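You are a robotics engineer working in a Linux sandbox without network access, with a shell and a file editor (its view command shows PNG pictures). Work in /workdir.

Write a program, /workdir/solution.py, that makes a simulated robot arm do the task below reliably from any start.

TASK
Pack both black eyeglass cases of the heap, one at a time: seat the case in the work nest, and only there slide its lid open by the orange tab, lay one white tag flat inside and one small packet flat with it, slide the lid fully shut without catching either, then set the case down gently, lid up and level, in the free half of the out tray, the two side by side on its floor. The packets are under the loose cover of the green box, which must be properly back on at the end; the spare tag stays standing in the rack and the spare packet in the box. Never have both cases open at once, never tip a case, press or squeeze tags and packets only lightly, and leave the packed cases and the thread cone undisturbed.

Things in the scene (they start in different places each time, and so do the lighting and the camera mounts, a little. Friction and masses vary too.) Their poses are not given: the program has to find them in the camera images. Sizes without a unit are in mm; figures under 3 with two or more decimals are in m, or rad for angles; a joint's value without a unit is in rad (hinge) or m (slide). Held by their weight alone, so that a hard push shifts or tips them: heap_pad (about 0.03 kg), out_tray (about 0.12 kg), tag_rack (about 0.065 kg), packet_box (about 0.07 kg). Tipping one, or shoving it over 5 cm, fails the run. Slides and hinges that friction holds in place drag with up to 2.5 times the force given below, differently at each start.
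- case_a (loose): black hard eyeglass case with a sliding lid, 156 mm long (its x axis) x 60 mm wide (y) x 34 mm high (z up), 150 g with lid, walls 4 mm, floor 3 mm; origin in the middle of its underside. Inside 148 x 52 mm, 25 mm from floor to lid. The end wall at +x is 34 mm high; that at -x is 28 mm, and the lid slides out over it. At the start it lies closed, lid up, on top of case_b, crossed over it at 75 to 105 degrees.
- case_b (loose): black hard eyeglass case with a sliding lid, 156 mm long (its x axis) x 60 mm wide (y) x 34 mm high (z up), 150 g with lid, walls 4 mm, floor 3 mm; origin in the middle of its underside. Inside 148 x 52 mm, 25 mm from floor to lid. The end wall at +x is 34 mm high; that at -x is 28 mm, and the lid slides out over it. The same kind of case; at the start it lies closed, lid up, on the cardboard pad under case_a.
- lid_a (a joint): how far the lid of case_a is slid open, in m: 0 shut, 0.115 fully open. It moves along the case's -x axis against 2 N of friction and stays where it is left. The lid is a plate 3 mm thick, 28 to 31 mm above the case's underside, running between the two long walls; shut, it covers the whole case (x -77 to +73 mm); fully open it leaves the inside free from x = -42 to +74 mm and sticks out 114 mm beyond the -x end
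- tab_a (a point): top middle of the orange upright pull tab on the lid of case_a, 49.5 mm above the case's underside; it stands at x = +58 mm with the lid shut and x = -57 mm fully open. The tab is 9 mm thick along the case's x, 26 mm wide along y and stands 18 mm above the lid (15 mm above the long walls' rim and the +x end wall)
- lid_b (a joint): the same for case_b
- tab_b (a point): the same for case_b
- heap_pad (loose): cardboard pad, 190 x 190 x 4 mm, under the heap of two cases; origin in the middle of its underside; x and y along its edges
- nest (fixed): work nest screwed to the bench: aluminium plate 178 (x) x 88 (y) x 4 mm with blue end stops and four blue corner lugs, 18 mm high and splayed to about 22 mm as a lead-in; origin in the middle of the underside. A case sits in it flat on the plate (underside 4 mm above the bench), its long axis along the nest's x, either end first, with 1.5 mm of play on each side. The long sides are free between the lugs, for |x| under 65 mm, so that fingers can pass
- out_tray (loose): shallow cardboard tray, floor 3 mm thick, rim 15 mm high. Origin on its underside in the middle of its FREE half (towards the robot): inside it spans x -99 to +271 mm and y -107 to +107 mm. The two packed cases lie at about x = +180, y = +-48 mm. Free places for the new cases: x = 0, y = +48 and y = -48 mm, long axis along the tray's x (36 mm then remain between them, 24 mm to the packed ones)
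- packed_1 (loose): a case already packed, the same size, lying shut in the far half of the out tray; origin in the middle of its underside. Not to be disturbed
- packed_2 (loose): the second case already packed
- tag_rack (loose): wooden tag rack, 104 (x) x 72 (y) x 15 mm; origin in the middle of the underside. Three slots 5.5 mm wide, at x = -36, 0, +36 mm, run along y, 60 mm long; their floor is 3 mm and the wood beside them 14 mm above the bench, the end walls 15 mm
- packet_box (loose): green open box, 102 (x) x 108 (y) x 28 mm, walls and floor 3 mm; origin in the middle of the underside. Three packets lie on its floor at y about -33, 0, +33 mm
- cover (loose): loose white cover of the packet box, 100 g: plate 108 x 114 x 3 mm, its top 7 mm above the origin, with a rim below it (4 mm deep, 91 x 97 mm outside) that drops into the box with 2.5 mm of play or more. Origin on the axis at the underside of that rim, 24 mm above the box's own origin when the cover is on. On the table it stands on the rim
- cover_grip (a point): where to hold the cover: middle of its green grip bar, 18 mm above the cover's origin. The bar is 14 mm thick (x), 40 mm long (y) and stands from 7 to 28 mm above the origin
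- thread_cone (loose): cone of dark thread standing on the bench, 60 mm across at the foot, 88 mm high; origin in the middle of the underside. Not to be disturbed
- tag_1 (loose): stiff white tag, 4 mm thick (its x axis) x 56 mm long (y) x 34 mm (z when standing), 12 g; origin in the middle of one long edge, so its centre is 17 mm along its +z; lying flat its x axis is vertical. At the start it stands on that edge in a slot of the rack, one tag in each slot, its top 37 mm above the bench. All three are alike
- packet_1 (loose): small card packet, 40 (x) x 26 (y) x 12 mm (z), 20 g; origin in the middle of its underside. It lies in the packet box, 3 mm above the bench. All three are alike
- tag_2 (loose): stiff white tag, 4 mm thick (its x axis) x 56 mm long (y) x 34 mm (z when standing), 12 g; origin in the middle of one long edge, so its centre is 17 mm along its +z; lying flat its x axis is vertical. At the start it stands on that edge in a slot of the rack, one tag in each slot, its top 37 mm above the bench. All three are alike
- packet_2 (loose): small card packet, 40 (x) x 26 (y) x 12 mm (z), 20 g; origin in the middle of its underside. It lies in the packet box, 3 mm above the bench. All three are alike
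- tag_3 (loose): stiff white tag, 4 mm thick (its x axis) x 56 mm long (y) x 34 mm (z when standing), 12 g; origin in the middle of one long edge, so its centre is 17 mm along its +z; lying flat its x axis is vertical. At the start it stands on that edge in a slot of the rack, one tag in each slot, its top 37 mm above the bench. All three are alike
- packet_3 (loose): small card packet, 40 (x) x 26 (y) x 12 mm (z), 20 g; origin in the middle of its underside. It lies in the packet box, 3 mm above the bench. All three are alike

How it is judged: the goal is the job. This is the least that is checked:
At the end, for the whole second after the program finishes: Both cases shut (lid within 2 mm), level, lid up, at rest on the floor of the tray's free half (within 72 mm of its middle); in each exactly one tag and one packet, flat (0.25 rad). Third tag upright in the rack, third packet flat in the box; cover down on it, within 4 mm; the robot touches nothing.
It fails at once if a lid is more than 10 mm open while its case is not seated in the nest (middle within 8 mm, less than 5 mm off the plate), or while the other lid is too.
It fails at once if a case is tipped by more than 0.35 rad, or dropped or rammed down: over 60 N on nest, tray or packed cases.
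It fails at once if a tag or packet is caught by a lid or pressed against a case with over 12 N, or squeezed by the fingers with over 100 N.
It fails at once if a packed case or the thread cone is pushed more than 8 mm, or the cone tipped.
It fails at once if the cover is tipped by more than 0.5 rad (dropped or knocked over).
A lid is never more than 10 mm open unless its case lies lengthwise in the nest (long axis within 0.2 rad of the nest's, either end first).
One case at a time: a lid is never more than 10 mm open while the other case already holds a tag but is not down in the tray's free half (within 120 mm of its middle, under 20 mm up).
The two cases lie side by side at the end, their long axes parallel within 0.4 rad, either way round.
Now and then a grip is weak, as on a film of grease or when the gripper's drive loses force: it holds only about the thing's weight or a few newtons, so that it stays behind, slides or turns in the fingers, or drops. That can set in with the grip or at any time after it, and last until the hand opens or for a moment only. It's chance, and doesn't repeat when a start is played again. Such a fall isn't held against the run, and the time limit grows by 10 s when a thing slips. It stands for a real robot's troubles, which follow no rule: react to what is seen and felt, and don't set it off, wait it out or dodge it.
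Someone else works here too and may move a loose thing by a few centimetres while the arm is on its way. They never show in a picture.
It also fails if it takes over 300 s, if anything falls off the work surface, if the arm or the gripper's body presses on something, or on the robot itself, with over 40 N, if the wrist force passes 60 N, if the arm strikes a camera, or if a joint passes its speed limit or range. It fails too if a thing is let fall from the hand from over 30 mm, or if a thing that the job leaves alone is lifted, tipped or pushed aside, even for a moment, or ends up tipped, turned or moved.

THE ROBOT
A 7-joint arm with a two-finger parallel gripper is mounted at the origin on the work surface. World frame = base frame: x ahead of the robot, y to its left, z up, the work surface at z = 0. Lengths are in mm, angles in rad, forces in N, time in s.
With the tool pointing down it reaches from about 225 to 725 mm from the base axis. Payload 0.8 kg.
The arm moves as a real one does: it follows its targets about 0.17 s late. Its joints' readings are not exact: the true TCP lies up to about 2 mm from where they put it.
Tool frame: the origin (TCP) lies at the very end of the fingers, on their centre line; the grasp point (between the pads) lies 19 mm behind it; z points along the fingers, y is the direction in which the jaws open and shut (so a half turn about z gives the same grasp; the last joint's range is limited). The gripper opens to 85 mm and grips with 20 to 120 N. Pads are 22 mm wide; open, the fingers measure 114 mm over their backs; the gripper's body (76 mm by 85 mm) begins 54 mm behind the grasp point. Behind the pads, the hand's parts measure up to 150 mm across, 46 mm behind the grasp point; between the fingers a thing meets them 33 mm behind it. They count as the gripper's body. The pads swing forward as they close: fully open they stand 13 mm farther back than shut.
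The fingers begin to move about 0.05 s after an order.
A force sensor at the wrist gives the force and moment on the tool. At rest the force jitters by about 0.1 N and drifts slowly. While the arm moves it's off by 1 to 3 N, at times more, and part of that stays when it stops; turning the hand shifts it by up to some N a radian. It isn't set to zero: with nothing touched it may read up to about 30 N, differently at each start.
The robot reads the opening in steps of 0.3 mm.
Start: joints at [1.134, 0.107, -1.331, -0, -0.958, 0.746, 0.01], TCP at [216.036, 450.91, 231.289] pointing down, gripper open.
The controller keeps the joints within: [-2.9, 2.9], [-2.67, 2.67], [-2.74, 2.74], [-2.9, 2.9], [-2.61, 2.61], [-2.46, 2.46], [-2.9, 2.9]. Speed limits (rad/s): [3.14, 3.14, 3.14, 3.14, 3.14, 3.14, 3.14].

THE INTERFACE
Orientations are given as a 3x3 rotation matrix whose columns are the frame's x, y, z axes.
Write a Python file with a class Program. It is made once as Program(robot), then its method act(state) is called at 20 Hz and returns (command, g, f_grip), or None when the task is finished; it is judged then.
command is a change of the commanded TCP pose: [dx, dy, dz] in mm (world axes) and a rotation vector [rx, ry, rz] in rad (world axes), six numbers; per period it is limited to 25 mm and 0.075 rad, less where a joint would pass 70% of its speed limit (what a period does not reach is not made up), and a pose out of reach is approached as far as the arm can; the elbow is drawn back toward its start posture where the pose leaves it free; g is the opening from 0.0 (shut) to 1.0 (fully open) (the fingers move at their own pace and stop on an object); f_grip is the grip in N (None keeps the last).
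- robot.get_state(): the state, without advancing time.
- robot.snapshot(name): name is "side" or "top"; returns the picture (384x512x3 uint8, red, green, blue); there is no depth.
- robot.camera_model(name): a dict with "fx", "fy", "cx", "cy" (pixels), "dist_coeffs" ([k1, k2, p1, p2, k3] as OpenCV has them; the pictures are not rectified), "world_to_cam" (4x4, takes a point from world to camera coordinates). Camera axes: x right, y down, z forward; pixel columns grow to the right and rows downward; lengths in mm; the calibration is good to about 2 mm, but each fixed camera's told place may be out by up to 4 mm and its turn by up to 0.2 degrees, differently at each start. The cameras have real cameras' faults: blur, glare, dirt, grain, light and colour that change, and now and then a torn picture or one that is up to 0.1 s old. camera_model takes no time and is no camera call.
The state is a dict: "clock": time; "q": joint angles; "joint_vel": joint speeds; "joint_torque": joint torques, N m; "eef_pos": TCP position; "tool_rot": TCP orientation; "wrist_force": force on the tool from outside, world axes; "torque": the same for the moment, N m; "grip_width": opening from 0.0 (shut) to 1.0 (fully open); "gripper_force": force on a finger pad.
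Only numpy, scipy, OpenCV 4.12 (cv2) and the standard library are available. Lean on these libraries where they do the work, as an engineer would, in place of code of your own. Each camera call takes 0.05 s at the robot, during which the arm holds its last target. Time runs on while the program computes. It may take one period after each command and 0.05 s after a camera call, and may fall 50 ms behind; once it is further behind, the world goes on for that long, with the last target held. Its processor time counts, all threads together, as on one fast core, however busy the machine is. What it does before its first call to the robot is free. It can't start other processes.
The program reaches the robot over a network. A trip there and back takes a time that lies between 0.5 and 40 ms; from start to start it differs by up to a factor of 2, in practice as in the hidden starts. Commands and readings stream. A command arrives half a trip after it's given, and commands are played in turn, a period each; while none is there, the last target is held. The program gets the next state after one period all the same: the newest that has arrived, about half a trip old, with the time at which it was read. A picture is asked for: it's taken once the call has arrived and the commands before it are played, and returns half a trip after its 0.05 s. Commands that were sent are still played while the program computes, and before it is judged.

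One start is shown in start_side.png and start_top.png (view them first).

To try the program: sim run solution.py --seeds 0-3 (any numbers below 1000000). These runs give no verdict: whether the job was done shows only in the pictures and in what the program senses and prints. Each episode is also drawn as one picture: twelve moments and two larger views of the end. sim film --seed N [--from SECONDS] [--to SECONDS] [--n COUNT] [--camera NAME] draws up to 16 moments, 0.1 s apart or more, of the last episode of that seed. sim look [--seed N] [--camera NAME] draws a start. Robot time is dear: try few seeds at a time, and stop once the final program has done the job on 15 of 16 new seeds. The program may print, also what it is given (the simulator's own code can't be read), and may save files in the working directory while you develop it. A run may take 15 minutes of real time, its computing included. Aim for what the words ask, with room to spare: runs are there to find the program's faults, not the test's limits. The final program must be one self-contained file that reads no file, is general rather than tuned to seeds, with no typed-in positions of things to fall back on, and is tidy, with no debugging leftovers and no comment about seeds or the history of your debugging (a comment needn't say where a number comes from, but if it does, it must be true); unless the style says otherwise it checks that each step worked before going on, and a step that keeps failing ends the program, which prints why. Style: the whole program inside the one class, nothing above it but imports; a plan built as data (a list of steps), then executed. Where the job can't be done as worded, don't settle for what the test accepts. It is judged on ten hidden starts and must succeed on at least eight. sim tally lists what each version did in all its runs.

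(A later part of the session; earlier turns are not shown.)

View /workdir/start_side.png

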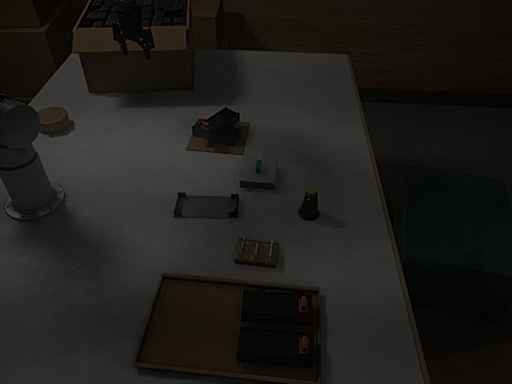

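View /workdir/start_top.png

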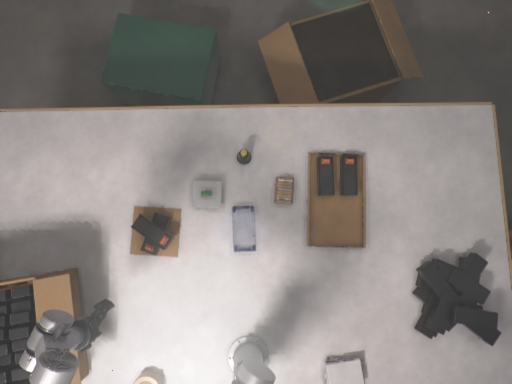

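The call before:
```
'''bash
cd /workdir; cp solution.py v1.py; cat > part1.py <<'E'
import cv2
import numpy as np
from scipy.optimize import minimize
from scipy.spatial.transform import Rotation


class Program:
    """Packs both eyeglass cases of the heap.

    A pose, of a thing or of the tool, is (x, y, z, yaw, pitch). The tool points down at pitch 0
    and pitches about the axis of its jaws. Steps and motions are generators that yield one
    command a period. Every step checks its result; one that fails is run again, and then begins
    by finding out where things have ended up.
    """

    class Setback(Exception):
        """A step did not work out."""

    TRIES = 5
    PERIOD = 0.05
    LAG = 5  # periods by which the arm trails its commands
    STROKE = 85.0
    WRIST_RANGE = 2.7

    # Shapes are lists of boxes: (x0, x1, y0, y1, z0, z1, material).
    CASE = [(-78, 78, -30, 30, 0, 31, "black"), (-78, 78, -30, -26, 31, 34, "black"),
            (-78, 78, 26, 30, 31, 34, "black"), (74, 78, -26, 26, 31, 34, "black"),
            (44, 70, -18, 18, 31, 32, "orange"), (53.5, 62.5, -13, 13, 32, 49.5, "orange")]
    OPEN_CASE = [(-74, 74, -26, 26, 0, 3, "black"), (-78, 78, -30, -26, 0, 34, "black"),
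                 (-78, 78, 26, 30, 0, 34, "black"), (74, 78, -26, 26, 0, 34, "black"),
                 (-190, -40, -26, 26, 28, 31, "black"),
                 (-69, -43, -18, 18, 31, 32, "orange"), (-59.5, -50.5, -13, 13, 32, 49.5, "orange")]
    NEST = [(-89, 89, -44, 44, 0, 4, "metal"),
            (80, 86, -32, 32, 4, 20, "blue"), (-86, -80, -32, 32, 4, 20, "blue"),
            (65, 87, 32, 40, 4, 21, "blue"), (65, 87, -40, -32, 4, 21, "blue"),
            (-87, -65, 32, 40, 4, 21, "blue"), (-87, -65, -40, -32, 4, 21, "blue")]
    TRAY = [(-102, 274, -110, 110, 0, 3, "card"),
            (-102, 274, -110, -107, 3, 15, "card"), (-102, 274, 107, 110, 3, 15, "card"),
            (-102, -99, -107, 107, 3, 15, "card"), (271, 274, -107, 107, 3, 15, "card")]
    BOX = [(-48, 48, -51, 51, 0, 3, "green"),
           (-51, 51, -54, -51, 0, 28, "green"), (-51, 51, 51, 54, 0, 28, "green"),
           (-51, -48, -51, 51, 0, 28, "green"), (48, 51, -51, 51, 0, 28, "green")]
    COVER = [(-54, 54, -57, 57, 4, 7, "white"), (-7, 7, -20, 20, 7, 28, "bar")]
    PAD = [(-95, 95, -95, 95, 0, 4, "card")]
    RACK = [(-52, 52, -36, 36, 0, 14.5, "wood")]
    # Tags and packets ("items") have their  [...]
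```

    def shut_lid(self, case):
        """Slide the lid nearly shut, then press it home, which takes the case to the nest's end stop."""
        if self.retrying:
            yield from self.stand_back()
        yield from self.take_tab(case, self.tab_position(case) if self.retrying else self.TAB_OPEN)
        yield from self.slide(case, self.TAB_SHUT - 3)
        home = self.local(case, (yield from self.feel(self.over_case(case, self.TAB_SHUT + 7, 0, 38), 8, 5)))[0]
        self.note('shut', home)
        yield from self.wait(self.LAG)
        yield from self.let_go(24, 30)
        self.require(home > self.TAB_SHUT + self.NEST_PLAY - 1, "the lid stopped short of shut")
        self.shape[case] = self.CASE
        self.pose[case] = self.at(case, self.NEST_PLAY)
        for item in [name for name in self.pose if name.startswith(("tag", "packet")) and self.inside(name, case)]:
            del self.pose[item]

    def stow(self, case):
        """Set a packed case down in the tray, filling the place farther from the nest first."""
        side = np.sign(self.local("tray", self.pose["nest"])[1]) * (-1 if case == "case_a" else 1)
        if self.retrying:
            yield from self.hunt(case)
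        yield from self.take_case(case, self.at("tray", 0, 48 * side, 3))
        yield from self.carry(self.at("tray", 0, 48 * side, 3), 62)
        self.gauge(case)
        self.locate("tray", slack=4)
        place = self.at("tray", 0, 48 * side, 3)
        yield from self.move(self.holding(self.raised(place, 62)))
        rest = yield from self.set_down(place, 16)
        yield from self.let_go(70, 70)
        self.look()
        self.locate(case)
        self.note('stowed', rest, self.local('tray', self.pose[case]))
        self.require(rest < 10 and self.is_at(case, place, 10, 0.1), "the case is not in its place in the tray")
        self.rides_on[case] = "tray"

    def cover_up(self):
        """Put the cover back, stopping short of the box for a last look at it."""
        yield from self.take_cover()
        short = self.at("box", z=24)
        short[:2] *= 1 - 150 / np.hypot(*short[:2])
        yield from self.carry(self.same_way_round(short, "cover"), 30)
        self.look()
        self.locate("box", slack=1.5)
        place = self.same_way_round(self.at("box", z=24), "cover")
        yield from self.carry(place, 14)
        rest = yield from self.insert(place, 9, 2)
        if rest > 2:
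            yield from self.park_cover()
            raise self.Setback("the cover does not drop into the box")
        yield from self.let_go(32, 50)
        yield from self.stand_back()
        self.locate("cover")
        self.note('cover', rest, self.local('box', self.pose['cover']))
        self.require(self.is_at("cover", place, 4, 0.08), "the cover is not square on the box")

    def review(self):
        """A last look at the cases, from clear of everything."""
        yield from self.stand_back()
        self.locate("tray")
        for case in ("case_a", "case_b"):
            self.locate(case)
            self.note(case, self.local('tray', self.pose[case]))
            self.require(np.hypot(*self.local("tray", self.pose[case])[:2]) < 65, f"{case} is out of place")

    # --------------------------------------------------------------- handling

    def take_cover(self):
        def grasp():
            return self.reaching(self.at("cover", z=9.5, yaw=np.pi / 2), 14)
        if self.retrying:
            yield from self.hunt("cover")
        yield from self.approach("cover", grasp, 36)
        yield from self.grip("cover", grasp(), 14, 40, 22, spare=8)

    def park_cover(self):
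        spot = np.array([*self.parking, 0, self.pose["cover"][3], 0])
        yield from self.carry(spot, 14)
        yield from self.set_down(spot, 10)
        yield from self.let_go(32, 55)

    def take_case(self, case, place):
        """Grip a case across its middle, that way round which lets the wrist turn it to place."""
        def grasp(flip):
            on_top = self.pose[case][2] > 20
            pose = self.reaching(self.at(case, z=18 if on_top else 9), 60)
            return self.within_range(self.half_turn(pose) if flip else pose)

        def effort(flip):
            first, last = grasp(flip), self.within_range(place + [0, 0, 0, np.pi * flip, 0])
            strained = max(abs(self.wrist(first)), abs(self.wrist(last))) > self.WRIST_RANGE
            return strained, abs(first[3] - self.target[3]) + abs(last[3] - first[3])
        flip = min((False, True), key=effort)
        yield from self.approach(case, lambda: grasp(flip), 78, either_way=False)
        yield from self.grip(case, grasp(flip), 60, 50, 24, spare=5)

    def take_tab(self, case, x):
        grasp = self.over_case(case, x, 0, 38)
        self.opening = 26.0
        yield from self.travel(self.raised(grasp, 18), 66)
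        yield from self.grip("tab", self.facing(grasp), 9, 20, 14)

    def slide(self, case, x):
        """Draw the gripped tab along the case, yielding to forces across the lid's track."""
        axis = self.spin(self.pose[case][3])[:, 0]
        distance = x - self.local(case, self.target)[0]
        rest = self.force()
        for share in np.diff(self.ramp(int(abs(distance) / 45 / self.PERIOD) + 4, 0.15)):
            load = self.force() - rest
            drag = load @ axis
            if abs(drag) > 9:
                yield from self.recoil()
                raise self.Setback("the lid is stuck")
            across = load - drag * axis
            give = 0.03 * (across - np.clip(across, -1, 1))
            yield from self.step(self.target + [*(axis * distance * share + give), 0, 0])
        yield from self.wait(self.LAG)
        self.note('slide', self.force() - rest, self.local(case, self.tool()))

    def item_grasp(self, item, case):
        """Where to take an item by its ends. For one on edge the hand leans back, so that leaning
        the other way in the case brings the item close to flat."""
        width, length, thickness = self.size(item)
        pitch = self.pose[item][4]
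        if pitch > -0.5:
            tips = self.at(item, z=-0.27 * thickness, pitch=-pitch)
        else:
            room = 0.25 if self.inside(item, case) or self.inside(item, "box") else 0.7
            tips = self.at(item, width / 2 - 12, pitch=np.clip(pitch + 0.87, -room, 0) - pitch)
        if self.inside(item, case):
            x, y, z = self.local(case, tips)[:3]
            tips[:3] = self.at(case, x, np.clip(y, -10, 10), z)[:3]
        return self.reaching(tips, length)

    def take_item(self, item, case):
        """Lift an item clear of its surroundings."""
        grasp = self.facing(self.item_grasp(item, case))
        yield from self.grip(item, grasp, self.size(item)[1], 20, 26)
        self.rides_on.pop(item, None)
        yield from self.move(self.raised(self.target, 28), speed=80)

    def lower_item(self, item, case):
        """Bring the held item's lower edge down to just above its bed, and let it settle flat."""
        width, length, thickness = self.size(item)
        pitch = self.pose[item][4]
        lean = -self.target[4] * np.cos(self.held_offset[3])
        pitch = min(pitch + lean + (0.35 if pitch < -0.5 else 0), 0)
        bed = 3 if item.startswith("tag") else 7
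        height = bed + 1.5 - width / 2 * np.sin(pitch) + thickness / 2 * np.cos(pitch)
        place = self.holding(self.over_case(case, self.MOUTH, width / 2 * (np.cos(pitch) - 1), height, pitch))
        yield from self.travel(self.raised(place, 42), 86)
        place = self.facing(place)
        yield from self.settle(1.0)
        yield from self.creep(self.raised(place, 14), 25, 2.5)
        early = yield from self.creep(place, 10, 2)
        self.note('lower', early, self.local(case, self.tool()))
        yield from self.let_go(length + 10, 60)

    def approach(self, name, grasp, opening, either_way=True):
        """Hover over a grasp until a fresh look shows the thing still under the hand."""
        self.opening = float(opening)
        for _ in range(self.TRIES):
            aim = grasp()
            yield from self.travel(self.raised(aim, 62), 100, either_way)
            yield from self.wait(self.LAG)
            self.look()
            self.locate(name, slack=8 if self.retrying else 2.5)
            self.note('approach', name, grasp() - aim)
            if np.hypot(*(grasp() - aim)[:2]) < 10:
                return
        raise self.Setback(f"{name} does not stay in one place")

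    def grip(self, name, grasp, width, squeeze, guarded, spare=0):
        """Lower the open fingers round a thing, the last stretch by feel, and close them.
        They may stop up to spare mm short."""
        if abs(grasp[3] - self.target[3]) > 2:
            grasp = self.facing(grasp)
        yield from self.move(self.raised(grasp, guarded + 4))
        yield from self.settle(1.5)
        if (yield from self.creep(grasp, 35, 4)):
            self.require(self.tool()[2] - grasp[2] < spare, "the fingers landed on something")
            yield from self.move(self.raised(self.target, 4))
        yield from self.settle()
        self.squeeze = float(squeeze)
        yield from self.set_jaws(0)
        self.note('grip', self.width(), self.state['gripper_force'], self.tool() - grasp)
        self.require(abs(self.width() - width) < 4, f"gripped {self.width():.0f} mm, not {width} mm")
        self.held, self.held_width = name, self.width()
        if name in self.pose:
            self.remember_grip(self.pose[name])

    def remember_grip(self, pose):
        """Note how the held thing sits in the hand; the jaws have centred and squared it."""
        tool = self.tool()
        yaw = np.round((pose[3] - tool[3]) / (np.pi / 2)) * np.pi / 2
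        position = self.spin(*tool[3:]).T @ (pose - tool)[:3] * [1, 0, 1]
        self.held_offset = np.array([*position, yaw, pose[4] - tool[4] * np.cos(yaw)])

    def in_hand(self):
        tool, offset = self.tool(), self.held_offset
        return np.array([*(tool[:3] + self.spin(*tool[3:]) @ offset[:3]),
                         tool[3] + offset[3], offset[4] + tool[4] * np.cos(offset[3])])

    def holding(self, place):
        """The tool pose that puts the held thing at place."""
        offset = self.held_offset
        yaw, pitch = place[3] - offset[3], (place[4] - offset[4]) * np.cos(offset[3])
        return self.within_range(np.array([*(place[:3] - self.spin(yaw, pitch) @ offset[:3]), yaw, pitch]))

    def gauge(self, case):
        """See how the held case hangs. Small differences are as likely the camera's as the grip's."""
        self.look()
        seen, match = self.fit(case, (self.ALONG, self.UP, self.PITCH))
        change = seen - self.pose[case]
        self.note('gauge', self.local(case, seen), match)
        self.require(match > 0.2, "the case is not hanging in the hand as it should")
        change[:2] *= 0.5 if np.hypot(*change[:2]) < 4 else 1
        change[2] *= change[2] < -4
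        change[4] *= abs(change[4]) > 0.05
        self.remember_grip(self.pose[case] + change)

    def carry(self, place, hover):
        """Bring the held thing over place, no higher than the things on the way call for."""
        now = self.pose[self.held][2]
        height = max(self.headroom(self.held, place) + 16, place[2] + hover)
        if height > now:
            yield from self.move(self.raised(self.target, height - now), speed=100)
        yield from self.move(self.holding(self.raised(place, max(height, now) - place[2])), speed=280)
        yield from self.move(self.holding(self.raised(place, hover)), speed=100)
        yield from self.settle()

    def set_down(self, place, guarded):
        """Lower the held thing until it bears on something; return how far above place that is."""
        yield from self.move(self.holding(self.raised(place, guarded)), speed=100)
        yield from self.settle()
        if not (yield from self.creep(self.holding(self.raised(place, 3)), 22, 5)):
            yield from self.creep(self.holding(self.raised(place, -6)), 8, 4)
        return self.pose[self.held][2] - place[2]

    def insert(self, place, guarded, tolerance):
        """Set the held thing into a recess; if it rests on the rim, try a little to each side."""
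        for x, y in ((0, 0), (0, 3), (0, -3), (3, 0), (-3, 0)):
            if x or y:
                yield from self.move(self.raised(self.target, 3))
            rest = yield from self.set_down(place + [*(self.spin(place[3]) @ [x, y, 0]), 0, 0], guarded)
            self.note('insert', x, y, rest)
            if rest < tolerance:
                self.pose[self.held][2] = place[2]
                break
        return rest

    def let_go(self, opening, lift):
        self.held = None
        yield from self.set_jaws(opening)
        yield from self.move(self.raised(self.target, 15), speed=60)
        yield from self.move(self.raised(self.target, lift - 15))
        yield from self.wait(self.LAG)

    def back_off(self):
        """After a setback, put down whatever is still in the hand, and rise clear."""
        if self.held in self.pose:
            yield from self.creep(self.raised(self.target, -self.target[2]), 15, 3)
        opening = max(self.width(), self.held_width or 0) + 10
        yield from self.let_go(min(opening, self.STROKE), max(110 - self.target[2], 15))

    def stand_back(self, bearing=0.0):
        """Draw the arm back towards its base, out of both cameras' way, and look."""
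        self.opening = 40.0
        yield from self.travel(np.array([*(self.spin(bearing) @ [310, 0, 110]), bearing + np.pi / 2, 0]), 85)
        yield from self.wait(self.LAG)
        self.look()

    # ----------------------------------------------------------------- motion

    def tool(self):
        """The measured tool pose, its height counted from the bench."""
        rot, (x, y, z) = self.state["tool_rot"], self.state["eef_pos"]
        yaw, pitch = np.arctan2(rot[0, 1], -rot[1, 1]), np.arctan2(-rot[2, 0], -rot[2, 2])
        return self.within_range(np.array([x, y, z - self.bench, yaw, pitch]))

    def width(self):
        return self.state["grip_width"] * self.STROKE

    def force(self):
        return np.array(self.state["wrist_force"])

    def step(self, pose):
        """Command the next tool pose, and keep track of what the fingers hold."""
        turn = Rotation.from_matrix(self.frame(pose) @ self.frame(self.target).T).as_rotvec()
        repaid = self.owed / max(1, np.linalg.norm(self.owed / [2, 2, 2, 0.01, 0.01, 0.01]))
        self.owed = self.owed - repaid
        command = np.concatenate([pose[:3] - self.target[:3], turn]) + repaid
        self.target = np.array(pose, float)
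        yield command
        if self.held and self.width() < self.held_width - 4:
            lost, self.held = self.held, None
            self.opening = self.held_width
            raise self.Setback(f"{lost} slipped out of the fingers")
        if self.held in self.pose:
            self.pose[self.held] = self.in_hand()

    def wait(self, periods):
        for _ in range(periods):
            yield from self.step(self.target)

    def move(self, pose, speed=350.0):
        start, change = self.target, pose - self.target
        distance, angle = np.linalg.norm(change[:3]), abs(change[3]) + abs(change[4])
        if distance < 0.05 and angle < 0.001:
            return
        seconds = max(distance / speed / 0.7, angle / 1.4 / 0.7, np.sqrt(distance / 250), np.sqrt(angle / 2))
        rest = self.force()
        for share in self.ramp(int(seconds / self.PERIOD) + 1, 0.3)[1:]:
            yield from self.step(start + change * share)
            if np.linalg.norm(self.force() - rest) > 22:
                yield from self.recoil()
                raise self.Setback("the hand ran into something")

    def travel(self, pose, height, either_way=True):
        """Go up, across and down to a tool pose."""
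        pose = self.facing(pose) if either_way else self.within_range(pose)
        if np.hypot(*(pose - self.target)[:2]) > 10 or abs(pose[3] - self.target[3]) > 0.2:
            yield from self.move(self.raised(self.target, max(height - self.target[2], 0)))
            yield from self.move(self.raised(pose, max(height - pose[2], 0)))
        yield from self.move(pose)

    def settle(self, tolerance=0.6):
        """Wait for the arm to catch up. If it stops short with nothing in its way, make up the rest."""
        rest = self.force()
        for period in range(48):
            turn = Rotation.from_matrix(self.frame(self.target) @ self.state["tool_rot"].T).as_rotvec()
            shift = (self.target - self.tool())[:3]
            if np.linalg.norm(shift) < tolerance and np.linalg.norm(turn) < 0.007:
                return
            if period == 22:
                self.note('unsettled', shift, turn)
                if np.linalg.norm(self.force() - rest) > 4:
                    return
                self.owed = np.concatenate([shift, turn])
            yield from self.wait(1)

    def creep(self, pose, speed, limit):
        """Move slowly and straight; stop and return True on meeting more than limit newtons."""
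        start, change = self.target, pose - self.target
        distance = np.linalg.norm(change[:3])
        rest = self.force()
        shares = np.linspace(0, 1, int(distance / speed / self.PERIOD) + 2)[1:]
        for share in [*shares, *[1] * (self.LAG - 1)]:
            yield from self.step(start + change * share)
            if (rest - self.force()) @ change[:3] > limit * distance:
                yield from self.recoil()
                return True
        return False

    def recoil(self):
        """Take back the commands that the arm has not yet followed."""
        back = (self.tool() - self.target) * [1, 1, 1, 0, 0]
        steps = int(np.linalg.norm(back) / 15) + 1
        for _ in range(steps):
            yield from self.step(self.target + back / steps)

    def feel(self, pose, speed=12, limit=3):
        """Creep towards pose and return the tool pose at the first touch."""
        yield from self.wait(self.LAG)
        pose = self.facing(pose)
        self.require((yield from self.creep(pose, speed, limit)), "felt nothing where something should be")
        return self.tool()

    def set_jaws(self, opening):
        self.opening = float(opening)
        yield from self.wait(3)
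        for _ in range(30):
            before = self.width()
            yield from self.wait(2)
            if abs(self.width() - before) < 0.4:
                return

    # --------------------------------------------------------------- geometry

    @staticmethod
    def wrapped(angle):
        return (angle + np.pi) % (2 * np.pi) - np.pi

    @staticmethod
    def spin(yaw, pitch=0.0):
        c, s, cp, sp = np.cos(yaw), np.sin(yaw), np.cos(pitch), np.sin(pitch)
        return np.array([[c * cp, -s, c * sp], [s * cp, c, s * sp], [-sp, 0, cp]])

    def frame(self, pose):
        return self.spin(*pose[3:]) * [1, -1, -1]

    @staticmethod
    def ramp(steps, ease):
        """Shares from 0 to 1 that speed up and slow down over the fraction ease at either end."""
        t = (np.arange(steps) + 0.5) / steps
        rate = np.sin(np.minimum(np.minimum(t, 1 - t) / ease, 1) * np.pi / 2) ** 2
        return np.append(0, np.cumsum(rate) / rate.sum())

    @staticmethod
    def raised(pose, height):
        return pose + [0, 0, height, 0, 0]

    @staticmethod
    def half_turn(pose):
        return pose * [1, 1, 1, 1, -1] + [0, 0, 0, np.pi, 0]

    @staticmethod
    def wrist(pose):
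        """How far a tool pose turns the last joint."""
        return pose[3] - np.arctan2(pose[1], pose[0])

    def within_range(self, pose):
        return pose + [0, 0, 0, self.wrapped(self.wrist(pose)) - self.wrist(pose), 0]

    def facing(self, pose):
        """Of a tool pose and its half turn, the one in the wrist's range that is nearer the tool."""
        return min((self.within_range(p) for p in (pose, self.half_turn(pose))),
                   key=lambda p: (abs(self.wrist(p)) > self.WRIST_RANGE, abs(p[3] - self.target[3])))

    def same_way_round(self, place, name):
        return self.half_turn(place) if np.cos(place[3] - self.pose[name][3]) < 0 else place

    def reaching(self, tips, width):
        """The tool pose that puts the fingertips at tips; they swing back as the jaws open."""
        swing = 56.9 - np.sqrt(57.15 ** 2 - (width / 2 - 5.5) ** 2)
        return tips + [*(self.frame(tips)[:, 2] * swing), 0, 0]

    # ------------------------------------------------------ model of the bench

    def add(self, name, shape, pose, rides_on=None):
        self.shape[name], self.pose[name] = shape, pose
        if rides_on:
            self.rides_on[name] = rides_on

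    def riders(self, name):
        return [other for other in self.pose if self.rides_on.get(other) == name]

    def put(self, name, pose):
        """Move a thing in the model, with whatever rides on it."""
        offsets = {other: self.local(name, self.pose[other]) for other in self.riders(name)}
        self.pose[name] = pose
        for other, offset in offsets.items():
            self.pose[other] = np.array([*(pose[:3] + self.spin(pose[3]) @ offset[:3]), pose[3] + offset[3], offset[4]])

    def at(self, name, x=0.0, y=0.0, z=0.0, yaw=0.0, pitch=0.0):
        """A pose given in a thing's frame."""
        pose = self.pose[name]
        return np.array([*(pose[:3] + self.spin(*pose[3:]) @ [x, y, z]), pose[3] + yaw, pose[4] + pitch])

    def over_case(self, case, x, y, z, pitch=0.0):
        """A pose in a case's frame whose y axis, that of the jaws or of an item, runs along the case."""
        return self.at(case, x, y, z, np.pi / 2, pitch)

    def local(self, name, pose):
        """A pose in the frame of a level thing."""
        own = self.pose[name]
        return np.array([*(self.spin(own[3]).T @ (pose - own)[:3]), self.wrapped(pose[3] - own[3]), pose[4]])

    def is_at(self, name, pose, distance, angle):
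        offset = self.local(name, pose)
        return np.hypot(*offset[:2]) < distance and abs(offset[3]) < angle

    def size(self, item):
        return 2.0 * np.array(self.shape[item][0][1:6:2])

    def inside(self, item, holder):
        x0, x1, y0, y1 = self.shape[holder][0][:4]
        x, y = self.local(holder, self.pose[item])[:2]
        return x0 < x < x1 and y0 < y < y1

    def lies_in(self, item, case):
        """Whether an item lies flat and well below the track of the lid."""
        height, _, pitch = self.local(case, self.pose[item])[2:]
        return self.inside(item, case) and abs(pitch) < 0.25 and height < 18

    def corners(self, name, pose=None):
        pose = self.pose[name] if pose is None else pose
        points = [(x, y, z) for box in self.shape[name] for x in box[:2] for y in box[2:4] for z in box[4:6]]
        return pose[:3] + np.array(points) @ self.spin(*pose[3:]).T

    def footprint(self, name, pose=None, margin=0.0):
        """A thing's outline on the bench as an OpenCV rotated rectangle."""
        middle, size, angle = cv2.minAreaRect(np.float32(self.corners(name, pose)[:, :2]))
        return middle, [side + 2.0 * margin for side in size], angle

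    def neighbours(self, name, pose, margin):
        own = self.footprint(name, pose, margin)
        return [other for other in self.pose
                if other != name and cv2.rotatedRectangleIntersection(own, self.footprint(other))[0]]

    def headroom(self, name, place):
        """The height of the tallest thing that the held one passes over on its way to place."""
        change = place - self.pose[name]
        change[3] = self.holding(place)[3] - self.target[3]
        passed = {other for share in np.linspace(0, 1, 12)
                  for other in self.neighbours(name, self.pose[name] + change * share, 15)}
        return max([self.corners(other)[:, 2].max() for other in passed], default=0)

    def support(self, name, pose):
        """The height of the highest level surface of another thing under a pose."""
        heights = [0.0]
        for other, own in self.pose.items():
            x, y = self.local(other, pose)[:2]
            if other != name and abs(own[4]) < 0.3:
                heights += [own[2] + z1 for x0, x1, y0, y1, _, z1, _ in self.shape[other] if x0 < x < x1 and y0 < y < y1]
        return max(heights)

    def free_spot(self):
        """Bare bench for the cover, near the box but clear of the routes and of the open lid."""
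        colours = self.views["top"][2]
        busy = np.uint8(self.rectify("top", colours["brown"] + colours["dark"] ** 4, 0) > 0.9)
        routes = [(self.at("nest", -200), 50)] + [(self.pose[name], 90) for name in ("pad", "tray", "rack", "box")]
        for end, half_width in routes:
            cv2.line(busy, self.cell(self.pose["nest"]), self.cell(end), 1, int(2 * half_width / self.CELL))
        for name in self.pose:
            self.stamp(busy, self.footprint(name), 1)
        room = cv2.distanceTransform(1 - busy, cv2.DIST_L2, 5) * self.CELL
        x, y = self.grid()
        reach = np.hypot(x, y)
        cost = np.hypot(x - self.pose["box"][0], y - self.pose["box"][1]) + 10 * np.maximum(105 - room, 0)
        best = np.where((reach > 300) & (reach < 680), cost, np.inf).argmin()
        self.require(room.flat[best] > 70, "there is no room to put the cover down")
        return np.array([x.flat[best], y.flat[best]])

E
cat > part2.py <<'E'
    # --------------------------------------------------------------- pictures

    def project(self, camera, points):
        model = self.cameras[camera]
        k1, k2, p1, p2, k3 = model["dist_coeffs"]
        seen = points @ model["world_to_cam"][:3, :3].T + model["world_to_cam"][:3, 3]
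        x, y = seen[..., 0] / seen[..., 2], seen[..., 1] / seen[..., 2]
        r = x * x + y * y
        gain = 1 + r * (k1 + r * (k2 + r * k3))
        return np.stack([model["fx"] * (x * gain + 2 * p1 * x * y + p2 * (r + 2 * x * x)) + model["cx"],
                         model["fy"] * (y * gain + 2 * p2 * x * y + p1 * (r + 2 * y * y)) + model["cy"]], -1)

    def grid(self):
        x0, x1, y0, y1 = self.AREA
        return np.meshgrid(np.arange(x0, x1, self.CELL), np.arange(y0, y1, self.CELL), indexing="ij")

    def cell(self, point):
        return int((point[1] - self.AREA[2]) / self.CELL + 0.5), int((point[0] - self.AREA[0]) / self.CELL + 0.5)

    def stamp(self, plane, rectangle, value):
        cv2.fillConvexPoly(plane, np.array([self.cell(corner) for corner in cv2.boxPoints(rectangle)]), value)

    def rectify(self, camera, image, z):
        """An image as a map of the level plane at height z."""
        x, y = (axis[1::3, 1::3] for axis in self.grid())
        pixels = self.project(camera, np.stack([x, y, np.full_like(x, z)], -1)).astype(np.float32)
        return cv2.remap(image, cv2.resize(pixels, None, fx=3, fy=3), None, cv2.INTER_LINEAR)

    def look(self):
        """With each camera take the median of three pictures and balance it so that the bench is white."""
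        for camera in self.cameras:
            a, b, c = (self.robot.snapshot(camera) for _ in range(3))
            image = np.maximum(np.minimum(a, b), np.minimum(np.maximum(a, b), c)).astype(np.float32)
            self.state = self.robot.get_state()
            clear = self.clear_of_arm(camera, image.shape[:2])
            bench = self.rectify(camera, image, 0)[::3, ::3][self.rectify(camera, clear, 0)[::3, ::3] > 0]
            level = bench.sum(1)
            low, high = np.percentile(level, [50, 80])
            image /= np.maximum(bench[(level >= low) & (level <= high)].mean(0), 1)
            self.views[camera] = image, clear, self.colours(image)

    def clear_of_arm(self, camera, size):
        """A mask that is 0 on a generous outline of the fingers, the hand and the arm."""
        tool, half = self.tool(), self.width() / 2
        parts = [(15, half, half + 17, -45, 0), (15, -half - 17, -half, -45, 0),
                 (22, -62 - half / 3, 62 + half / 3, -115, -42), (48, -48, 48, -300, -70)]
        hulls = [tool[:3] + np.array([(x, y, z) for x in (-hx, hx) for y in (y0, y1) for z in (z0, z1)])
                 @ self.frame(tool).T for hx, y0, y1, z0, z1 in parts]
        wrist = tool[:3] - 290 * self.frame(tool)[:, 2]
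        radial = self.spin(np.arctan2(wrist[1], wrist[0]))
        joint = np.array([(x, y, z) for x in (-50, 50) for y in (-100, 100) for z in (-50, 50)]) @ radial.T
        forearm = wrist + radial @ [-110, 0, 130]
        hulls += [np.vstack([wrist + joint, forearm + joint]), np.vstack([forearm + joint, [0, 0, 550] + joint])]
        clear = np.ones(size, np.float32)
        for points in hulls:
            cv2.fillConvexPoly(clear, cv2.convexHull(np.rint(self.project(camera, points)).astype(np.int32)), 0)
        return clear

    @staticmethod
    def colours(image):
        """How much each pixel shows of each colour, from 0 to 1."""
        r, g, b = cv2.split(cv2.GaussianBlur(image, (0, 0), 0.6))
        grey = (r + g + b) / 3
        scale = grey + 0.15
        brown = np.clip(((r - b) / scale - 0.06) / 0.2, 0, 1)
        levels = {"brown": brown,
                  "orange": ((r - 2 * g + b) / scale - 0.03) / 0.15,
                  "green": ((g - np.maximum(r, b)) / scale - 0.03) / 0.2,
                  "blue": ((b - np.maximum(r, g)) / scale - 0.02) / 0.15,
                  "dark": np.clip((0.9 - grey) / 0.3, 0, 1) - brown}
        return {colour: np.clip(level, 0, 1) for colour, level in levels.items()}

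    def mark_new(self, item):
        """Add the colour "new": what has changed since the item was touched, and could be the item."""
        for camera, (image, clear, colours) in self.views.items():
            now, then = (cv2.GaussianBlur(picture, (0, 0), 0.7) for picture in (image, self.before[camera][0]))
            change = now - then
            change -= cv2.blur(np.clip(change, -0.05, 0.05), (41, 41))
            amount = abs(change).max(2)
            threshold = np.maximum(0.4 * cv2.dilate(amount, np.ones((5, 5))), 4 * np.median(amount[clear > 0]) + 0.008)
            if item.startswith("tag"):
                likely = (1 - colours["brown"]) * np.clip((now.mean(2) / (then.mean(2) + 0.01) - 0.7) / 0.1, 0, 1)
            else:
                likely = np.minimum(2 * (colours["brown"] + colours["blue"]), 1) * (1 - colours["green"])
            new = np.clip(2 * amount / threshold - 1.5, 0, 1) * likely * clear * self.before[camera][1]
            colours["new"] = cv2.morphologyEx(np.float32(new), cv2.MORPH_CLOSE, np.ones((4, 4)))

    # ---------------------------------------------------------- finding things

    def pattern(self, name):
        """A thing's look as weighted patches: (layer, x, y, half x, half y, weight).
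        A layer is a colour and the heights at which the thing has it."""
        def border(layer, hx, hy, weight=1.0):
            return [patch for s in (-1, 1) for patch in ((layer, s * (hx + 4.5), 0, 4.5, hy, -weight / 4),
                                                         (layer, 0, s * (hy + 4.5), hx, 4.5, -weight / 4))]
        corners = [(sx, sy) for sx in (-1, 1) for sy in (-1, 1)]
        lugs, bar, walls, tab = ("blue", 15), ("green", 10, 26), ("green", 2, 26), ("orange", 34, 46)
        card, wood, body, new = ("brown", 4), ("brown", 2, 13), ("dark", 4, 31), ("new", 0)
        case = [(tab, 58, 0, 8, 14, 1), (body, -17, 0, 60, 28, 1), (("brown", 32), -17, 0, 60, 28, -0.5)]
        case += border(body, 78, 30, 0.6)
        return {
            "case": case,
            "packed": case,
            "tab": [(tab, 0, 0, 8, 14, 1)] + border(tab, 14, 19, 0.5),
            "nest": [(lugs, 78 * sx, 30 * sy, 10, 8, 0.25) for sx, sy in corners] + [(lugs, 0, 0, 55, 40, -1)],
            "cover": [(bar, 0, 0, 7, 20, 1)] + border(bar, 7, 20),
            "box": [(walls, 40, 0, 11, 54, 0.5), (walls, -40, 0, 11, 54, 0.5)] + border(walls, 51, 54),
            "rack": [(wood, 0, 0, 52, 36, 1)] + border(wood, 52, 36),
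            "pad": [(card, 75 * sx, 75 * sy, 20, 20, 0.25) for sx, sy in corners]
            + [(("dark", 50), 0, 0, 30, 30, 0.5)] + border(card, 95, 95),
            "tray": [(wood, 0, 0, 102, 110, 0.6), (wood, -96, 0, 6, 110, 0.2), (wood, -108, 0, 6, 110, -0.2)]
            + [patch for s in (-1, 1) for patch in ((wood, 86, 104 * s, 188, 6, 0.2), (wood, 86, 116 * s, 188, 6, -0.2),
                                                    (body, 180, 48 * s, 78, 30, 0.2))],
            "packet": [(("brown", 6), 0, 0, 13, 20, 1)] + border(("brown", 6), 13, 20, 0.5),
            "stray": [(new, 0, 0, 15, 25, 1), (new, 0, 0, 5, 25, 0.5)] + border(new, 17, 28, 0.5),
        }[name.split("_")[0]]

    def lookalikes(self, name, colour):
        """The footprints of other things that would pass for a thing in one colour."""
        if name == "rack":
            return [self.footprint(other, margin=6) for other in ("pad", "tray")]
        if name.startswith("packet"):
            return [self.footprint(other) for other in self.pose if other != name and other.startswith("packet")]
        if name.startswith("case") and colour == "orange":
            return [(self.at(other, self.TAB_SHUT)[:2].tolist(), (26.0, 36.0), float(np.degrees(self.pose[other][3])))
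                    for other in self.pose if other != name and self.shape[other] == self.CASE]
        return []

    def colour_map(self, name, layer, base, lead):
        """Where a colour shows at all the heights of a layer, by the cameras that see each cell."""
        colour, *heights = layer
        total, weight = 0, 0
        for camera, (_, clear, colours) in self.views.items():
            both = cv2.merge([colours[colour], clear * (4 if camera == lead else 1)])
            level, trust = cv2.split(np.min([self.rectify(camera, both, base + z) for z in heights], 0))
            total, weight = total + level * trust, weight + trust
        plane = total / np.maximum(weight, 1)
        for rectangle in self.lookalikes(name, colour):
            self.stamp(plane, rectangle, 0)
        return plane

    def spot(self, name, z, yaws, near=None, radius=0, lead=None, least=0.1):
        """Find a thing roughly, by matching its pattern near a pose or all over the bench."""
        pattern = self.pattern(name)
        maps = {layer: self.colour_map(name, layer, z, lead) for layer in {patch[0] for patch in pattern}}
        low, high = np.array(self.AREA[::2]), np.array(self.AREA[1::2])
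        middle = (low + high) / 2 if near is None else near[:2]
        edges = np.rint(np.array([(x - hx, x + hx, y - hy, y + hy) for _, x, y, hx, hy, _ in pattern])
                        / self.CELL + 0.5).astype(int)
        mu, mv = abs(edges[:, :2]).max(), abs(edges[:, 2:]).max()
        best, found = -np.inf, None
        for yaw in yaws:
            turn = self.spin(yaw)[:2, :2]
            span = abs(turn.T) @ (high - low) / 2 if near is None else np.full(2, radius)
            nu, nv = (span / self.CELL).astype(int)
            origin = (middle - low) / self.CELL - turn @ [nu + mu, nv + mv]
            warp = np.column_stack([turn[::-1, ::-1], origin[::-1]])
            sums = {layer: cv2.integral(cv2.warpAffine(plane, warp, (2 * (nv + mv) + 1, 2 * (nu + mu) + 1),
                                                       flags=cv2.INTER_LINEAR | cv2.WARP_INVERSE_MAP),
                                        sdepth=cv2.CV_32F) for layer, plane in maps.items()}
            score = 0
            for patch, (u0, u1, v0, v1) in zip(pattern, edges):
                a, b, c, d = (sums[patch[0]][mu + u:mu + u + 2 * nu + 1, mv + v:mv + v + 2 * nv + 1]
                              for u in (u0, u1) for v in (v0, v1))
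                score = score + (a - b - c + d) * float(patch[5] / ((u1 - u0) * (v1 - v0)))
            if score.max() > best:
                index = np.array(np.unravel_index(score.argmax(), score.shape))
                best, found = score.max(), np.array([*(middle + turn @ (index - [nu, nv]) * self.CELL), z, yaw, 0])
        self.note('spot', name, best, found)
        self.require(best > least, f"{name} is not to be seen")
        return found

    def locate(self, name, radius=60, slack=0.0):
        """Find a thing again near where it was. A shift of less than slack is put down to the cameras."""
        was = self.pose[name]
        pose, match = self.fit(name)
        self.put(name, self.spot(name, was[2], was[3] + np.arange(-0.45, 0.46, 0.075), was, radius, least=-1))
        self.pose[name][4] = was[4]
        if not self.is_at(name, pose, 5, 0.15):
            pose, match = max((pose, match), self.fit(name), key=lambda option: option[1])
        self.put(name, was)
        self.note('locate', name, pose - was, match)
        self.require(match > 0.15, f"{name} cannot be made out")
        if not self.is_at(name, pose, slack, slack / 80):
            self.put(name, pose)

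    def tab_position(self, case):
        own = self.pose[case]
        return self.local(case, self.spot("tab", own[2], [own[3]], own, 70))[0]

    def hunt(self, name):
        """Find a case or the cover that may have fallen, turned, or come to rest on something."""
        was = self.pose[name]
        yield from self.stand_back(-0.8 * np.sign(was[1]) if np.hypot(*was[:2]) < 430 else 0.0)
        free = self.PLANAR + (self.UP,) + (() if name == "cover" else (self.PITCH,))
        yaws = was[3] + (np.arange(-1.6, 1.6, 0.1) if name == "cover" else np.arange(-np.pi, np.pi, 0.1))
        options = []
        for z in (2, 13, 24, 38):
            self.put(name, self.spot(name, z, yaws, was, 140))
            options.append(self.fit(name, free))
        pose, match = max(options, key=lambda option: option[1])
        self.note('hunt', options)
        pose[2] = max(pose[2], 0)
        pose[4] *= abs(pose[4]) > 0.04
        self.put(name, pose if match > 0.2 else was)
        self.require(match > 0.2, f"{name} cannot be found")

    def trace(self, item):
        """Find an item from what is new in the pictures: where it lies, and how it leans."""
        self.mark_new(item)
        was = self.pose[item]
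        width, _, thickness = self.size(item)
        rough = self.spot("stray", 10, np.arange(-np.pi / 2, np.pi / 2, 0.13), was, 150, "top", least=-1)
        rough = self.spot("stray", self.support(item, rough) + thickness, rough[3] + np.arange(-0.3, 0.31, 0.1),
                          rough, 12, "top", least=-1)
        floor = self.support(item, rough)

        def misfit(pose):
            return 1 - self.overlap(item, pose)

        def refined(start, free):
            steps = np.diag([4, 4, 4, 0.15, 0.25])[list(free)]
            result = minimize(lambda v: misfit(start + v @ steps), np.zeros(len(free)), method="Nelder-Mead",
                              options={"initial_simplex": np.eye(len(free) + 1, len(free), -1), "maxfev": 35 * len(free),
                                       "xatol": 0.1, "fatol": 0.005})
            return start + result.x @ steps, result.fun
        pose, error = refined(np.array([*rough[:2], floor + thickness / 2, rough[3], 0]), self.PLANAR)
        self.note('trace flat', pose, error)
        if error > 0.2:
            starts = [np.array([*rough[:2], floor + rise + thickness / 2 + (width - thickness) / 2 * abs(np.sin(pitch)),
                                rough[3], pitch]) for pitch in (-1.5, -1, -0.5, 0, 0.5, 1) for rise in (0, 10, 20, 30)]
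            other, other_error = min((refined(start, range(5)) for start in sorted(starts, key=misfit)[:3]),
                                     key=lambda option: option[1])
            self.note('trace free', other, other_error)
            if other_error < error - 0.08:
                pose, error = other, other_error
        if error < 0.65:
            pose[4] = self.wrapped(2 * pose[4]) / 2
            self.pose[item] = self.half_turn(pose) if pose[4] > 0 else pose
            self.rides_on.pop(item, None)
        else:
            self.require(item in self.rides_on, f"{item} cannot be found")

    # -------------------------------------------------- painting and matching

    def scene(self, name):
        """The faces of a thing and of its neighbours, cut at every level and sorted from the bench up,
        which is the order to paint them in for a camera that looks down on them all."""
        group = [name] + self.riders(name)
        names = group + [other for other in self.neighbours(name, self.pose[name], 12) if other not in group]
        levels = sorted({round(self.pose[other][2] + z, 1) for other in names if not self.pose[other][4]
                         for box in self.shape[other] for z in box[4:6]})
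        tints, faces = {("bench",): 0}, []
        for other in names:
            pose = self.pose[other]
            for x0, x1, y0, y1, z0, z1, material in self.shape[other]:
                ring = [(x0, y0), (x1, y0), (x1, y1), (x0, y1)]
                cuts = [z0] + [z - pose[2] for z in levels if z0 + 1 < z - pose[2] < z1 - 1] + [z1]
                quads = [("top", [(*p, z1) for p in ring]), ("bottom", [(*p, z0) for p in ring[::-1]])]
                quads += [(side, [(*a, low), (*b, low), (*b, high), (*a, high)])
                          for side, (a, b) in enumerate(zip(ring, ring[1:] + ring[:1]))
                          for low, high in zip(cuts, cuts[1:])]
                for side, quad in quads:
                    points = pose[:3] + np.array(quad) @ self.spin(*pose[3:]).T
                    tint = tints.setdefault((material, other, side), len(tints))
                    faces.append((0.99 * points[:, 2].max() + 0.01 * points[:, 2].min(), other in group, tint, points))
        faces.sort(key=lambda face: face[0])
        _, moving, tint, points = map(np.array, zip(*faces))
        pose = self.pose[name]
        points[moving] = (points[moving] - pose[:3]) @ self.spin(*pose[3:])
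        alike = np.array([[a[0] == b[0] for b in tints] for a in tints], float)
        return {"moving": moving, "tint": tint, "points": points, "spread": np.eye(len(alike)) - alike / alike.sum(1)}

    def outline(self, camera, scene, pose):
        points = scene["points"].copy()
        points[scene["moving"]] = pose[:3] + points[scene["moving"]] @ self.spin(*pose[3:]).T
        return self.project(camera, points)

    def window(self, camera, scene, pose, margin):
        """The rows and columns of the picture round the scene's moving thing."""
        pixels = self.outline(camera, scene, pose)[scene["moving"]].reshape(-1, 2)
        limit = np.array(self.views[camera][1].shape[::-1])
        low = np.clip(pixels.min(0).astype(int) - margin, 0, limit - 8)
        high = np.clip(pixels.max(0).astype(int) + margin + 1, low + 8, limit)
        return np.s_[low[1]:high[1], low[0]:high[0]]

    def paint(self, camera, scene, pose, window, alone=False):
        """The tint that shows at each fine pixel of a window, with the moving thing at pose."""
        rows, columns = window
        corners = (self.outline(camera, scene, pose) - [columns.start, rows.start] + 0.5) * self.FINE - 0.5
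        a, b = corners[:, 2] - corners[:, 0], corners[:, 3] - corners[:, 1]
        shown = (a[:, 0] * b[:, 1] < a[:, 1] * b[:, 0]) & (scene["moving"] | (not alone))
        canvas = np.zeros([(span.stop - span.start) * self.FINE for span in window], np.uint8)
        for quad, tint in zip(np.rint(corners[shown] * 16).astype(np.int32), scene["tint"][shown].tolist()):
            cv2.fillConvexPoly(canvas, quad, tint, cv2.LINE_8, 4)
        return canvas

    def overlap(self, item, pose):
        """How well what shows of an item at pose matches what is new in the pictures, from 0 to 1."""
        was, self.pose[item] = self.pose[item], pose
        scene = self.scene(item)
        self.pose[item] = was
        shared, total = 0, 1e-6
        for camera, (_, clear, colours) in self.views.items():
            window = self.window(camera, scene, pose, 6)
            shows = np.float32(self.paint(camera, scene, pose, window) <= scene["tint"][scene["moving"]].max())
            shows *= self.paint(camera, scene, pose, window, alone=True) > 0
            shows = cv2.resize(shows, clear[window].shape[::-1], interpolation=cv2.INTER_AREA) * clear[window]
            shared += 2 * (shows * colours["new"][window]).sum()
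            total += (shows ** 2).sum() + (colours["new"][window] ** 2).sum()
        return shared / total

    def compare(self, camera, scene, pose, nudges, blur):
        """Paint the scene in the colours that match the picture best. Return the normal equations
        for nudging the moving thing, and how much of the picture's detail is explained."""
        window = self.window(camera, scene, pose, 6)
        image, clear = (layer[window] for layer in self.views[camera][:2])
        (h, w), fine, count = clear.shape, self.FINE, len(scene["spread"])
        visible = cv2.erode(clear, np.ones((3, 3)))
        used = cv2.dilate(self.paint(camera, scene, pose, window, alone=True)[1::fine, 1::fine], np.ones((5, 5))) > 0
        used &= visible > 0
        if used.sum() < 40:
            return np.zeros((len(nudges),) * 2), np.zeros(len(nudges)), np.zeros(2)
        reach = (2 * int(3 + 2 * blur) + 1,) * 2
        share = cv2.blur(visible, reach)[used][:, None]
        sigma = np.hypot(self.LENS_BLUR[camera], blur)

        def detail(picture, sigma):
            picture = cv2.GaussianBlur(picture, (0, 0), sigma).reshape(h, w, -1)
            return picture[used] - cv2.blur(picture * visible[..., None], reach).reshape(h, w, -1)[used] / share

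        observed = detail(image ** 0.6, blur)
        cells = (np.arange(h * fine)[:, None] // fine * w + np.arange(w * fine) // fine) * count
        areas = np.bincount((cells + self.paint(camera, scene, pose, window)).ravel(), minlength=h * w * count)
        areas = areas.reshape(h, w, count)
        present = np.flatnonzero(areas.any((0, 1)))
        basis = detail(np.ascontiguousarray(areas[..., present], np.float32) / fine ** 2, sigma)
        prior = scene["spread"][np.ix_(present, present)] != 0
        prior = np.eye(len(present)) * 1.001 - (prior | np.eye(len(present), dtype=bool)) / np.maximum(prior.sum(1), 1)

        # Whitening the residual's colours plays down shadows, and the weights play down glints.
        weights = np.ones(len(observed))
        for _ in range(2):
            solver = np.linalg.solve(basis.T * weights @ basis + prior, basis.T * weights)
            palette = solver @ observed
            residual = observed - basis @ palette
            noise = np.cov(residual.T, aweights=weights)
            whiten = np.linalg.cholesky(np.linalg.inv(noise + np.eye(3) * (np.trace(noise) / 30 + 1e-6)))
            weights = 1 / (1 + ((residual @ whiten) ** 2).sum(1) / 9)
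        table = np.zeros((256, 1, 3), np.float32)
        table[present, 0] = palette

        def render(at):
            canvas = cv2.merge([self.paint(camera, scene, at, window)] * 3)
            return cv2.resize(cv2.LUT(canvas, table), (w, h), interpolation=cv2.INTER_AREA)

        slopes = np.array([detail(render(pose + nudge) - render(pose - nudge), sigma) / 2 for nudge in nudges])
        slopes = (slopes - basis @ (solver @ slopes)) @ whiten
        weighted = (slopes * weights[:, None]).reshape(len(nudges), -1)
        explained = 1 - (residual ** 2).sum() / max((observed ** 2).sum(), 1e-9)
        return (weighted @ slopes.reshape(len(nudges), -1).T, weighted @ (residual @ whiten).ravel(),
                np.array([explained, 1]) * used.sum())

    def fit(self, name, free=PLANAR, cameras=("top", "side")):
        """Refine a thing's pose until its painted model lines up with the pictures.
        Return the pose and the share of the pictures' detail that it explains."""
        scene, pose = self.scene(name), self.pose[name]
        nudges = np.eye(5) * 4 / max(self.footprint(name)[1])
        nudges[:3, :3] = 1.5 * self.spin(pose[3]).T
        nudges = nudges[list(free)]
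        for blur, tolerance in ((1.3, 0.6), (0.5, 0.15)):
            for _ in range(5):
                normal, pull, match = map(sum, zip(*(self.compare(camera, scene, pose, nudges, blur)
                                                     for camera in cameras)))
                change = np.clip(1.2 * np.linalg.solve(normal + 0.05 * np.eye(len(free)), pull), -3, 3)
                pose = pose + change @ nudges
                if abs(change).max() < tolerance:
                    break
        return pose, match[0] / max(match[1], 1)

    def register(self, nest):
        """Shift and turn both cameras so that they agree with each other and with the felt nest."""
        mounts = {camera: np.linalg.inv(model["world_to_cam"]) for camera, model in self.cameras.items()}

        def effect(camera, pose):
            ray = self.raised(pose, 20)[:3] - mounts[camera][:3, 3]
            onto_plane = np.eye(3)[:2] - np.outer(ray[:2], [0, 0, 1]) / ray[2]
            block = onto_plane @ np.hstack([np.eye(3), np.cross(np.eye(3), ray).T])
            return np.hstack([block * (camera == other) for other in mounts])

        rows = [effect("top", seen["top"]) - effect("side", seen["side"]) for seen in self.sightings.values()]
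        gaps = [(seen["side"] - seen["top"])[:2] for seen in self.sightings.values()]
        for camera, seen in self.sightings["nest"].items():
            rows.append(effect(camera, nest))
            gaps.append((nest - seen)[:2])
        rows, gaps = np.vstack(rows), np.concatenate(gaps)
        prior = np.diag(np.tile([3.0] * 3 + [0.002] * 3, 2) ** -2.0)
        weights = np.ones(len(gaps))
        for _ in range(6):
            errors = np.linalg.solve(rows.T * weights @ rows + prior, rows.T * weights @ gaps)
            weights = 1 / (1 + ((gaps - rows @ errors) / 2) ** 2)
        self.note('register', errors, gaps - rows @ errors)
        for (camera, mount), error in zip(mounts.items(), errors.reshape(2, 6)):
            mount[:3, 3] += error[:3]
            mount[:3, :3] = Rotation.from_rotvec(error[3:]).as_matrix() @ mount[:3, :3]
            self.cameras[camera]["world_to_cam"] = np.linalg.inv(mount)
E
cat part1.py part2.py > solution.py; rm part1.py part2.py; python3 - <<'E'
s=open('solution.py').read()
s=s.replace('''        alike = np.array([[a[0] == b[0] for b in tints] for a in tints], float)
        return {"moving": moving, "tint": tint, "points": points, "spread": np.eye(len(alike)) - alike / alike.sum(1)}''','''        return {"moving": moving, "tint": tint, "points": points, "material": np.array([key[0] for key in tints])}''')
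s=s.replace('len(scene["spread"])','len(scene["material"])')
a=s.index('        prior = scene["spread"]');b=s.index("\n        # Whitening")
s=s[:a]+'''        alike = scene["material"][present] == scene["material"][present, None]
        prior = 1.001 * np.eye(len(present)) - alike / alike.sum(1)
'''+s[b:]
# the item stays on record in its holder until it is known to have left
s=s.replace('''        self.rides_on.pop(item, None)
        yield from self.move(self.raised(self.target, 28), speed=80)''','''        yield from self.move(self.raised(self.target, 28), speed=80)''')
s=s.replace('''            self.before = dict(self.views)
''','''            self.before, self.home = dict(self.views), self.local(self.rides_on[item], self.pose[item])
''')
s=s.replace('''            self.require(item in self.rides_on, f"{item} cannot be found")
''','''            self.require(item in self.rides_on, f"{item} cannot be found")
            self.pose[item] = self.at(self.rides_on[item], *self.home)
''')
s=s.replace("        self.sightings = {}\n","        self.home = None  # where that item was then, in the frame of the rack or box\n        self.sightings = {}\n",1)
open('solution.py','w').write(s)
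s=open('mock.py').read().replace("p.pose[n]=p.fit(n)","p.put(n,p.fit(n)[0])").replace("['top'])-","['top'])[0]-").replace("['side']) for","['side'])[0] for")
open('mock.py','w').write(s)
s=open('wrap.txt').read().replace("'slots','held','target','astray','packets'","'rides_on','held','target','held_offset','home','retrying'")
open('wrap.txt','w').write(s)
E
OMP_NUM_THREADS=1 python3 mock.py | cut -c1-140
```

```text
p0_ 2.0 [ 306. -183.] [-1.97 -0.45  0.66 -0.23  0.55  1.17  0.82 -0.21] [ 0.74  0.87 -0.94  0.08 -0.96  0.65 -0.9  -4.57] [179.79  45.05] [1
p1_ 2.6 [303. 210.] [-0.92 -1.08  1.11 -0.55  0.12  0.18  1.42 -0.29] [ 1.34 -0.64  0.25  1.39  0.49 -1.55 -1.18  1.41] [178.4   46.05] [177
p2_ 2.2 [306. 180.] [-1.84  0.35  1.09 -0.11 -0.24  0.89  0.46 -1.57] [ 0.21  0.25  0.41 -0.25 -0.17  0.54 -1.88 -1.45] [180.1   47.18] [179
p3_ 2.4 [ 297. -165.] [-2.22  0.59  0.69 -1.04  0.15  1.83  0.15 -2.63] [-0.62  0.19 -0.07  0.37  2.61 -0.67  0.53  3.03] [181.32  51.06] [1
p4_ 2.2 [306. 177.] [-0.35 -0.55  0.63 -0.15 -0.51  0.31  0.28 -0.81] [ 1.93 -2.86  0.07  0.1  -0.67  0.53 -0.44  4.3 ] [180.7   47.86] [181
p5_ 2.3 [ 297. -186.] [-0.39 -0.46  0.65 -0.98  1.62  0.91 -0.42 -0.01] [-1.87  0.66  0.14  0.92  1.58 -2.17 -0.63  2.48] [179.35  51.33] [1
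p6_ 2.4 [300. 189.] [-0.79  0.11 -0.57 -0.58  0.59  0.35  0.13  1.45] [ 1.81 -2.53  0.57 -0.33 -0.33  0.36 -0.68  2.64] [176.99  52.88] [176
p7_ 2.3 [ 297. -192.] [-1.1  -0.1   0.03  0.07 -0.41  0.38  0.59 -1.43] [ 0.75 -0.75  0.08  0.31  2.46 -1.45 -2.74  0.51] [184.69  47.64] [1
p8_ 2.4 [ 303. -204.] [-0.43 -1.13  0.17 -0.34  0.34  0.26  1.02 -0.16] [ 0.68 -3.62  2.32 -1.07  0.1   0.58 -0.5  -1.5 ] [179.48  47.64] [1
p9_ 2.7 [315. 153.] [-1.39 -0.56  1.71 -0.95  0.32  2.15  0.56 -0.2 ] [ 1.95  0.41 -0.12  0.4  -0.91  0.25 -1.21  1.1 ] [180.94  49.4 ] [182
p10 2.5 [306. 177.] [-1.   -0.59  0.39 -0.22  0.28 -0.14  0.46  0.1 ] [ 1.44 -1.1   0.08  0.64 -1.09  0.84 -1.55 -2.55] [181.17  43.88] [181
p11 2.3 [291. 153.] [ 0.12 -0.23  0.05 -0.48  0.05  0.11 -0.6  -0.48] [-0.18 -2.8   0.45  0.24  0.62  0.89 -0.65  2.01] [178.54  53.5 ] [177
p12 2.4 [ 306. -159.] [-0.53 -0.32  0.28 -0.26  0.51 -0.12  1.01 -0.51] [ 2.48 -1.74  0.02  0.32 -1.79 -1.93 -1.21 -0.21] [182.25  45.1 ] [1
p13 2.5 [ 300. -198.] [-0.73 -0.3   1.24 -0.73 -0.1   0.8   0.51  0.41] [ 0.04  1.88 -0.27 -0.03  1.29 -1.53 -0.81 -1.43] [177.27  53.52] [1
p14 2.5 [ 291. -183.] [-1.35  1.45  0.23 -0.57 -0.21  0.38  0.82 -1.91] [ 1.52 -1.31  0.76 -0.1   2.6  -0.47 -1.1  -1.16] [181.93  49.85] [1
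p15 2.2 [303. 171.] [-1.01  0.2   0.81 -0.96  1.49  2.05 -0.48 -1.06] [ 1.69 -2.86  0.42 -0.97 -0.05 -0.12 -0.65  1.68] [177.38  48.82] [180
p16 2.2 [ 300. -204.] [-0.67 -0.57  0.63 -0.15  0.56  0.28  0.71 -0.78] [ 1.25 -1.11 -0.24  0.71 -0.24 -4.51 -0.65 -0.11] [178.47  45.94] [1
p17 2.4 [ 297. -147.] [-1.06 -1.03  1.1  -0.46  0.5   0.3   0.43 -1.53] [ 2.18  0.33 -0.89  0.2  -0.7   0.31 -2.42  4.77] [181.36  49.37] [1
[[-0.98 -0.26  0.61 -0.48  0.31  0.67  0.44 -0.65]
 [ 0.96 -0.93  0.17  0.16  0.27 -0.53 -1.04  0.61]
 [ 0.    0.    0.    0.    0.    0.    0.    0.  ]
 [-0.07  0.11 -0.03 -0.02  0.33  0.28 -0.09  0.16]
 [ 0.    0.    0.    0.    0.    0.    0.    0.  ]] [[0.59 0.62 0.52 0.33 0.55 0.69 0.52 0.92]
 [1.08 1.52 0.68 0.58 1.3  1.38 0.74 2.39]
 [0.   0.   0.   0.   0.   0.   0.   0.  ]
 [0.36 0.47 0.6  1.02 1.07 0.94 0.4  0.43]
 [0.   0.   0.   0.   0.   0.   0.   0.  ]]
```

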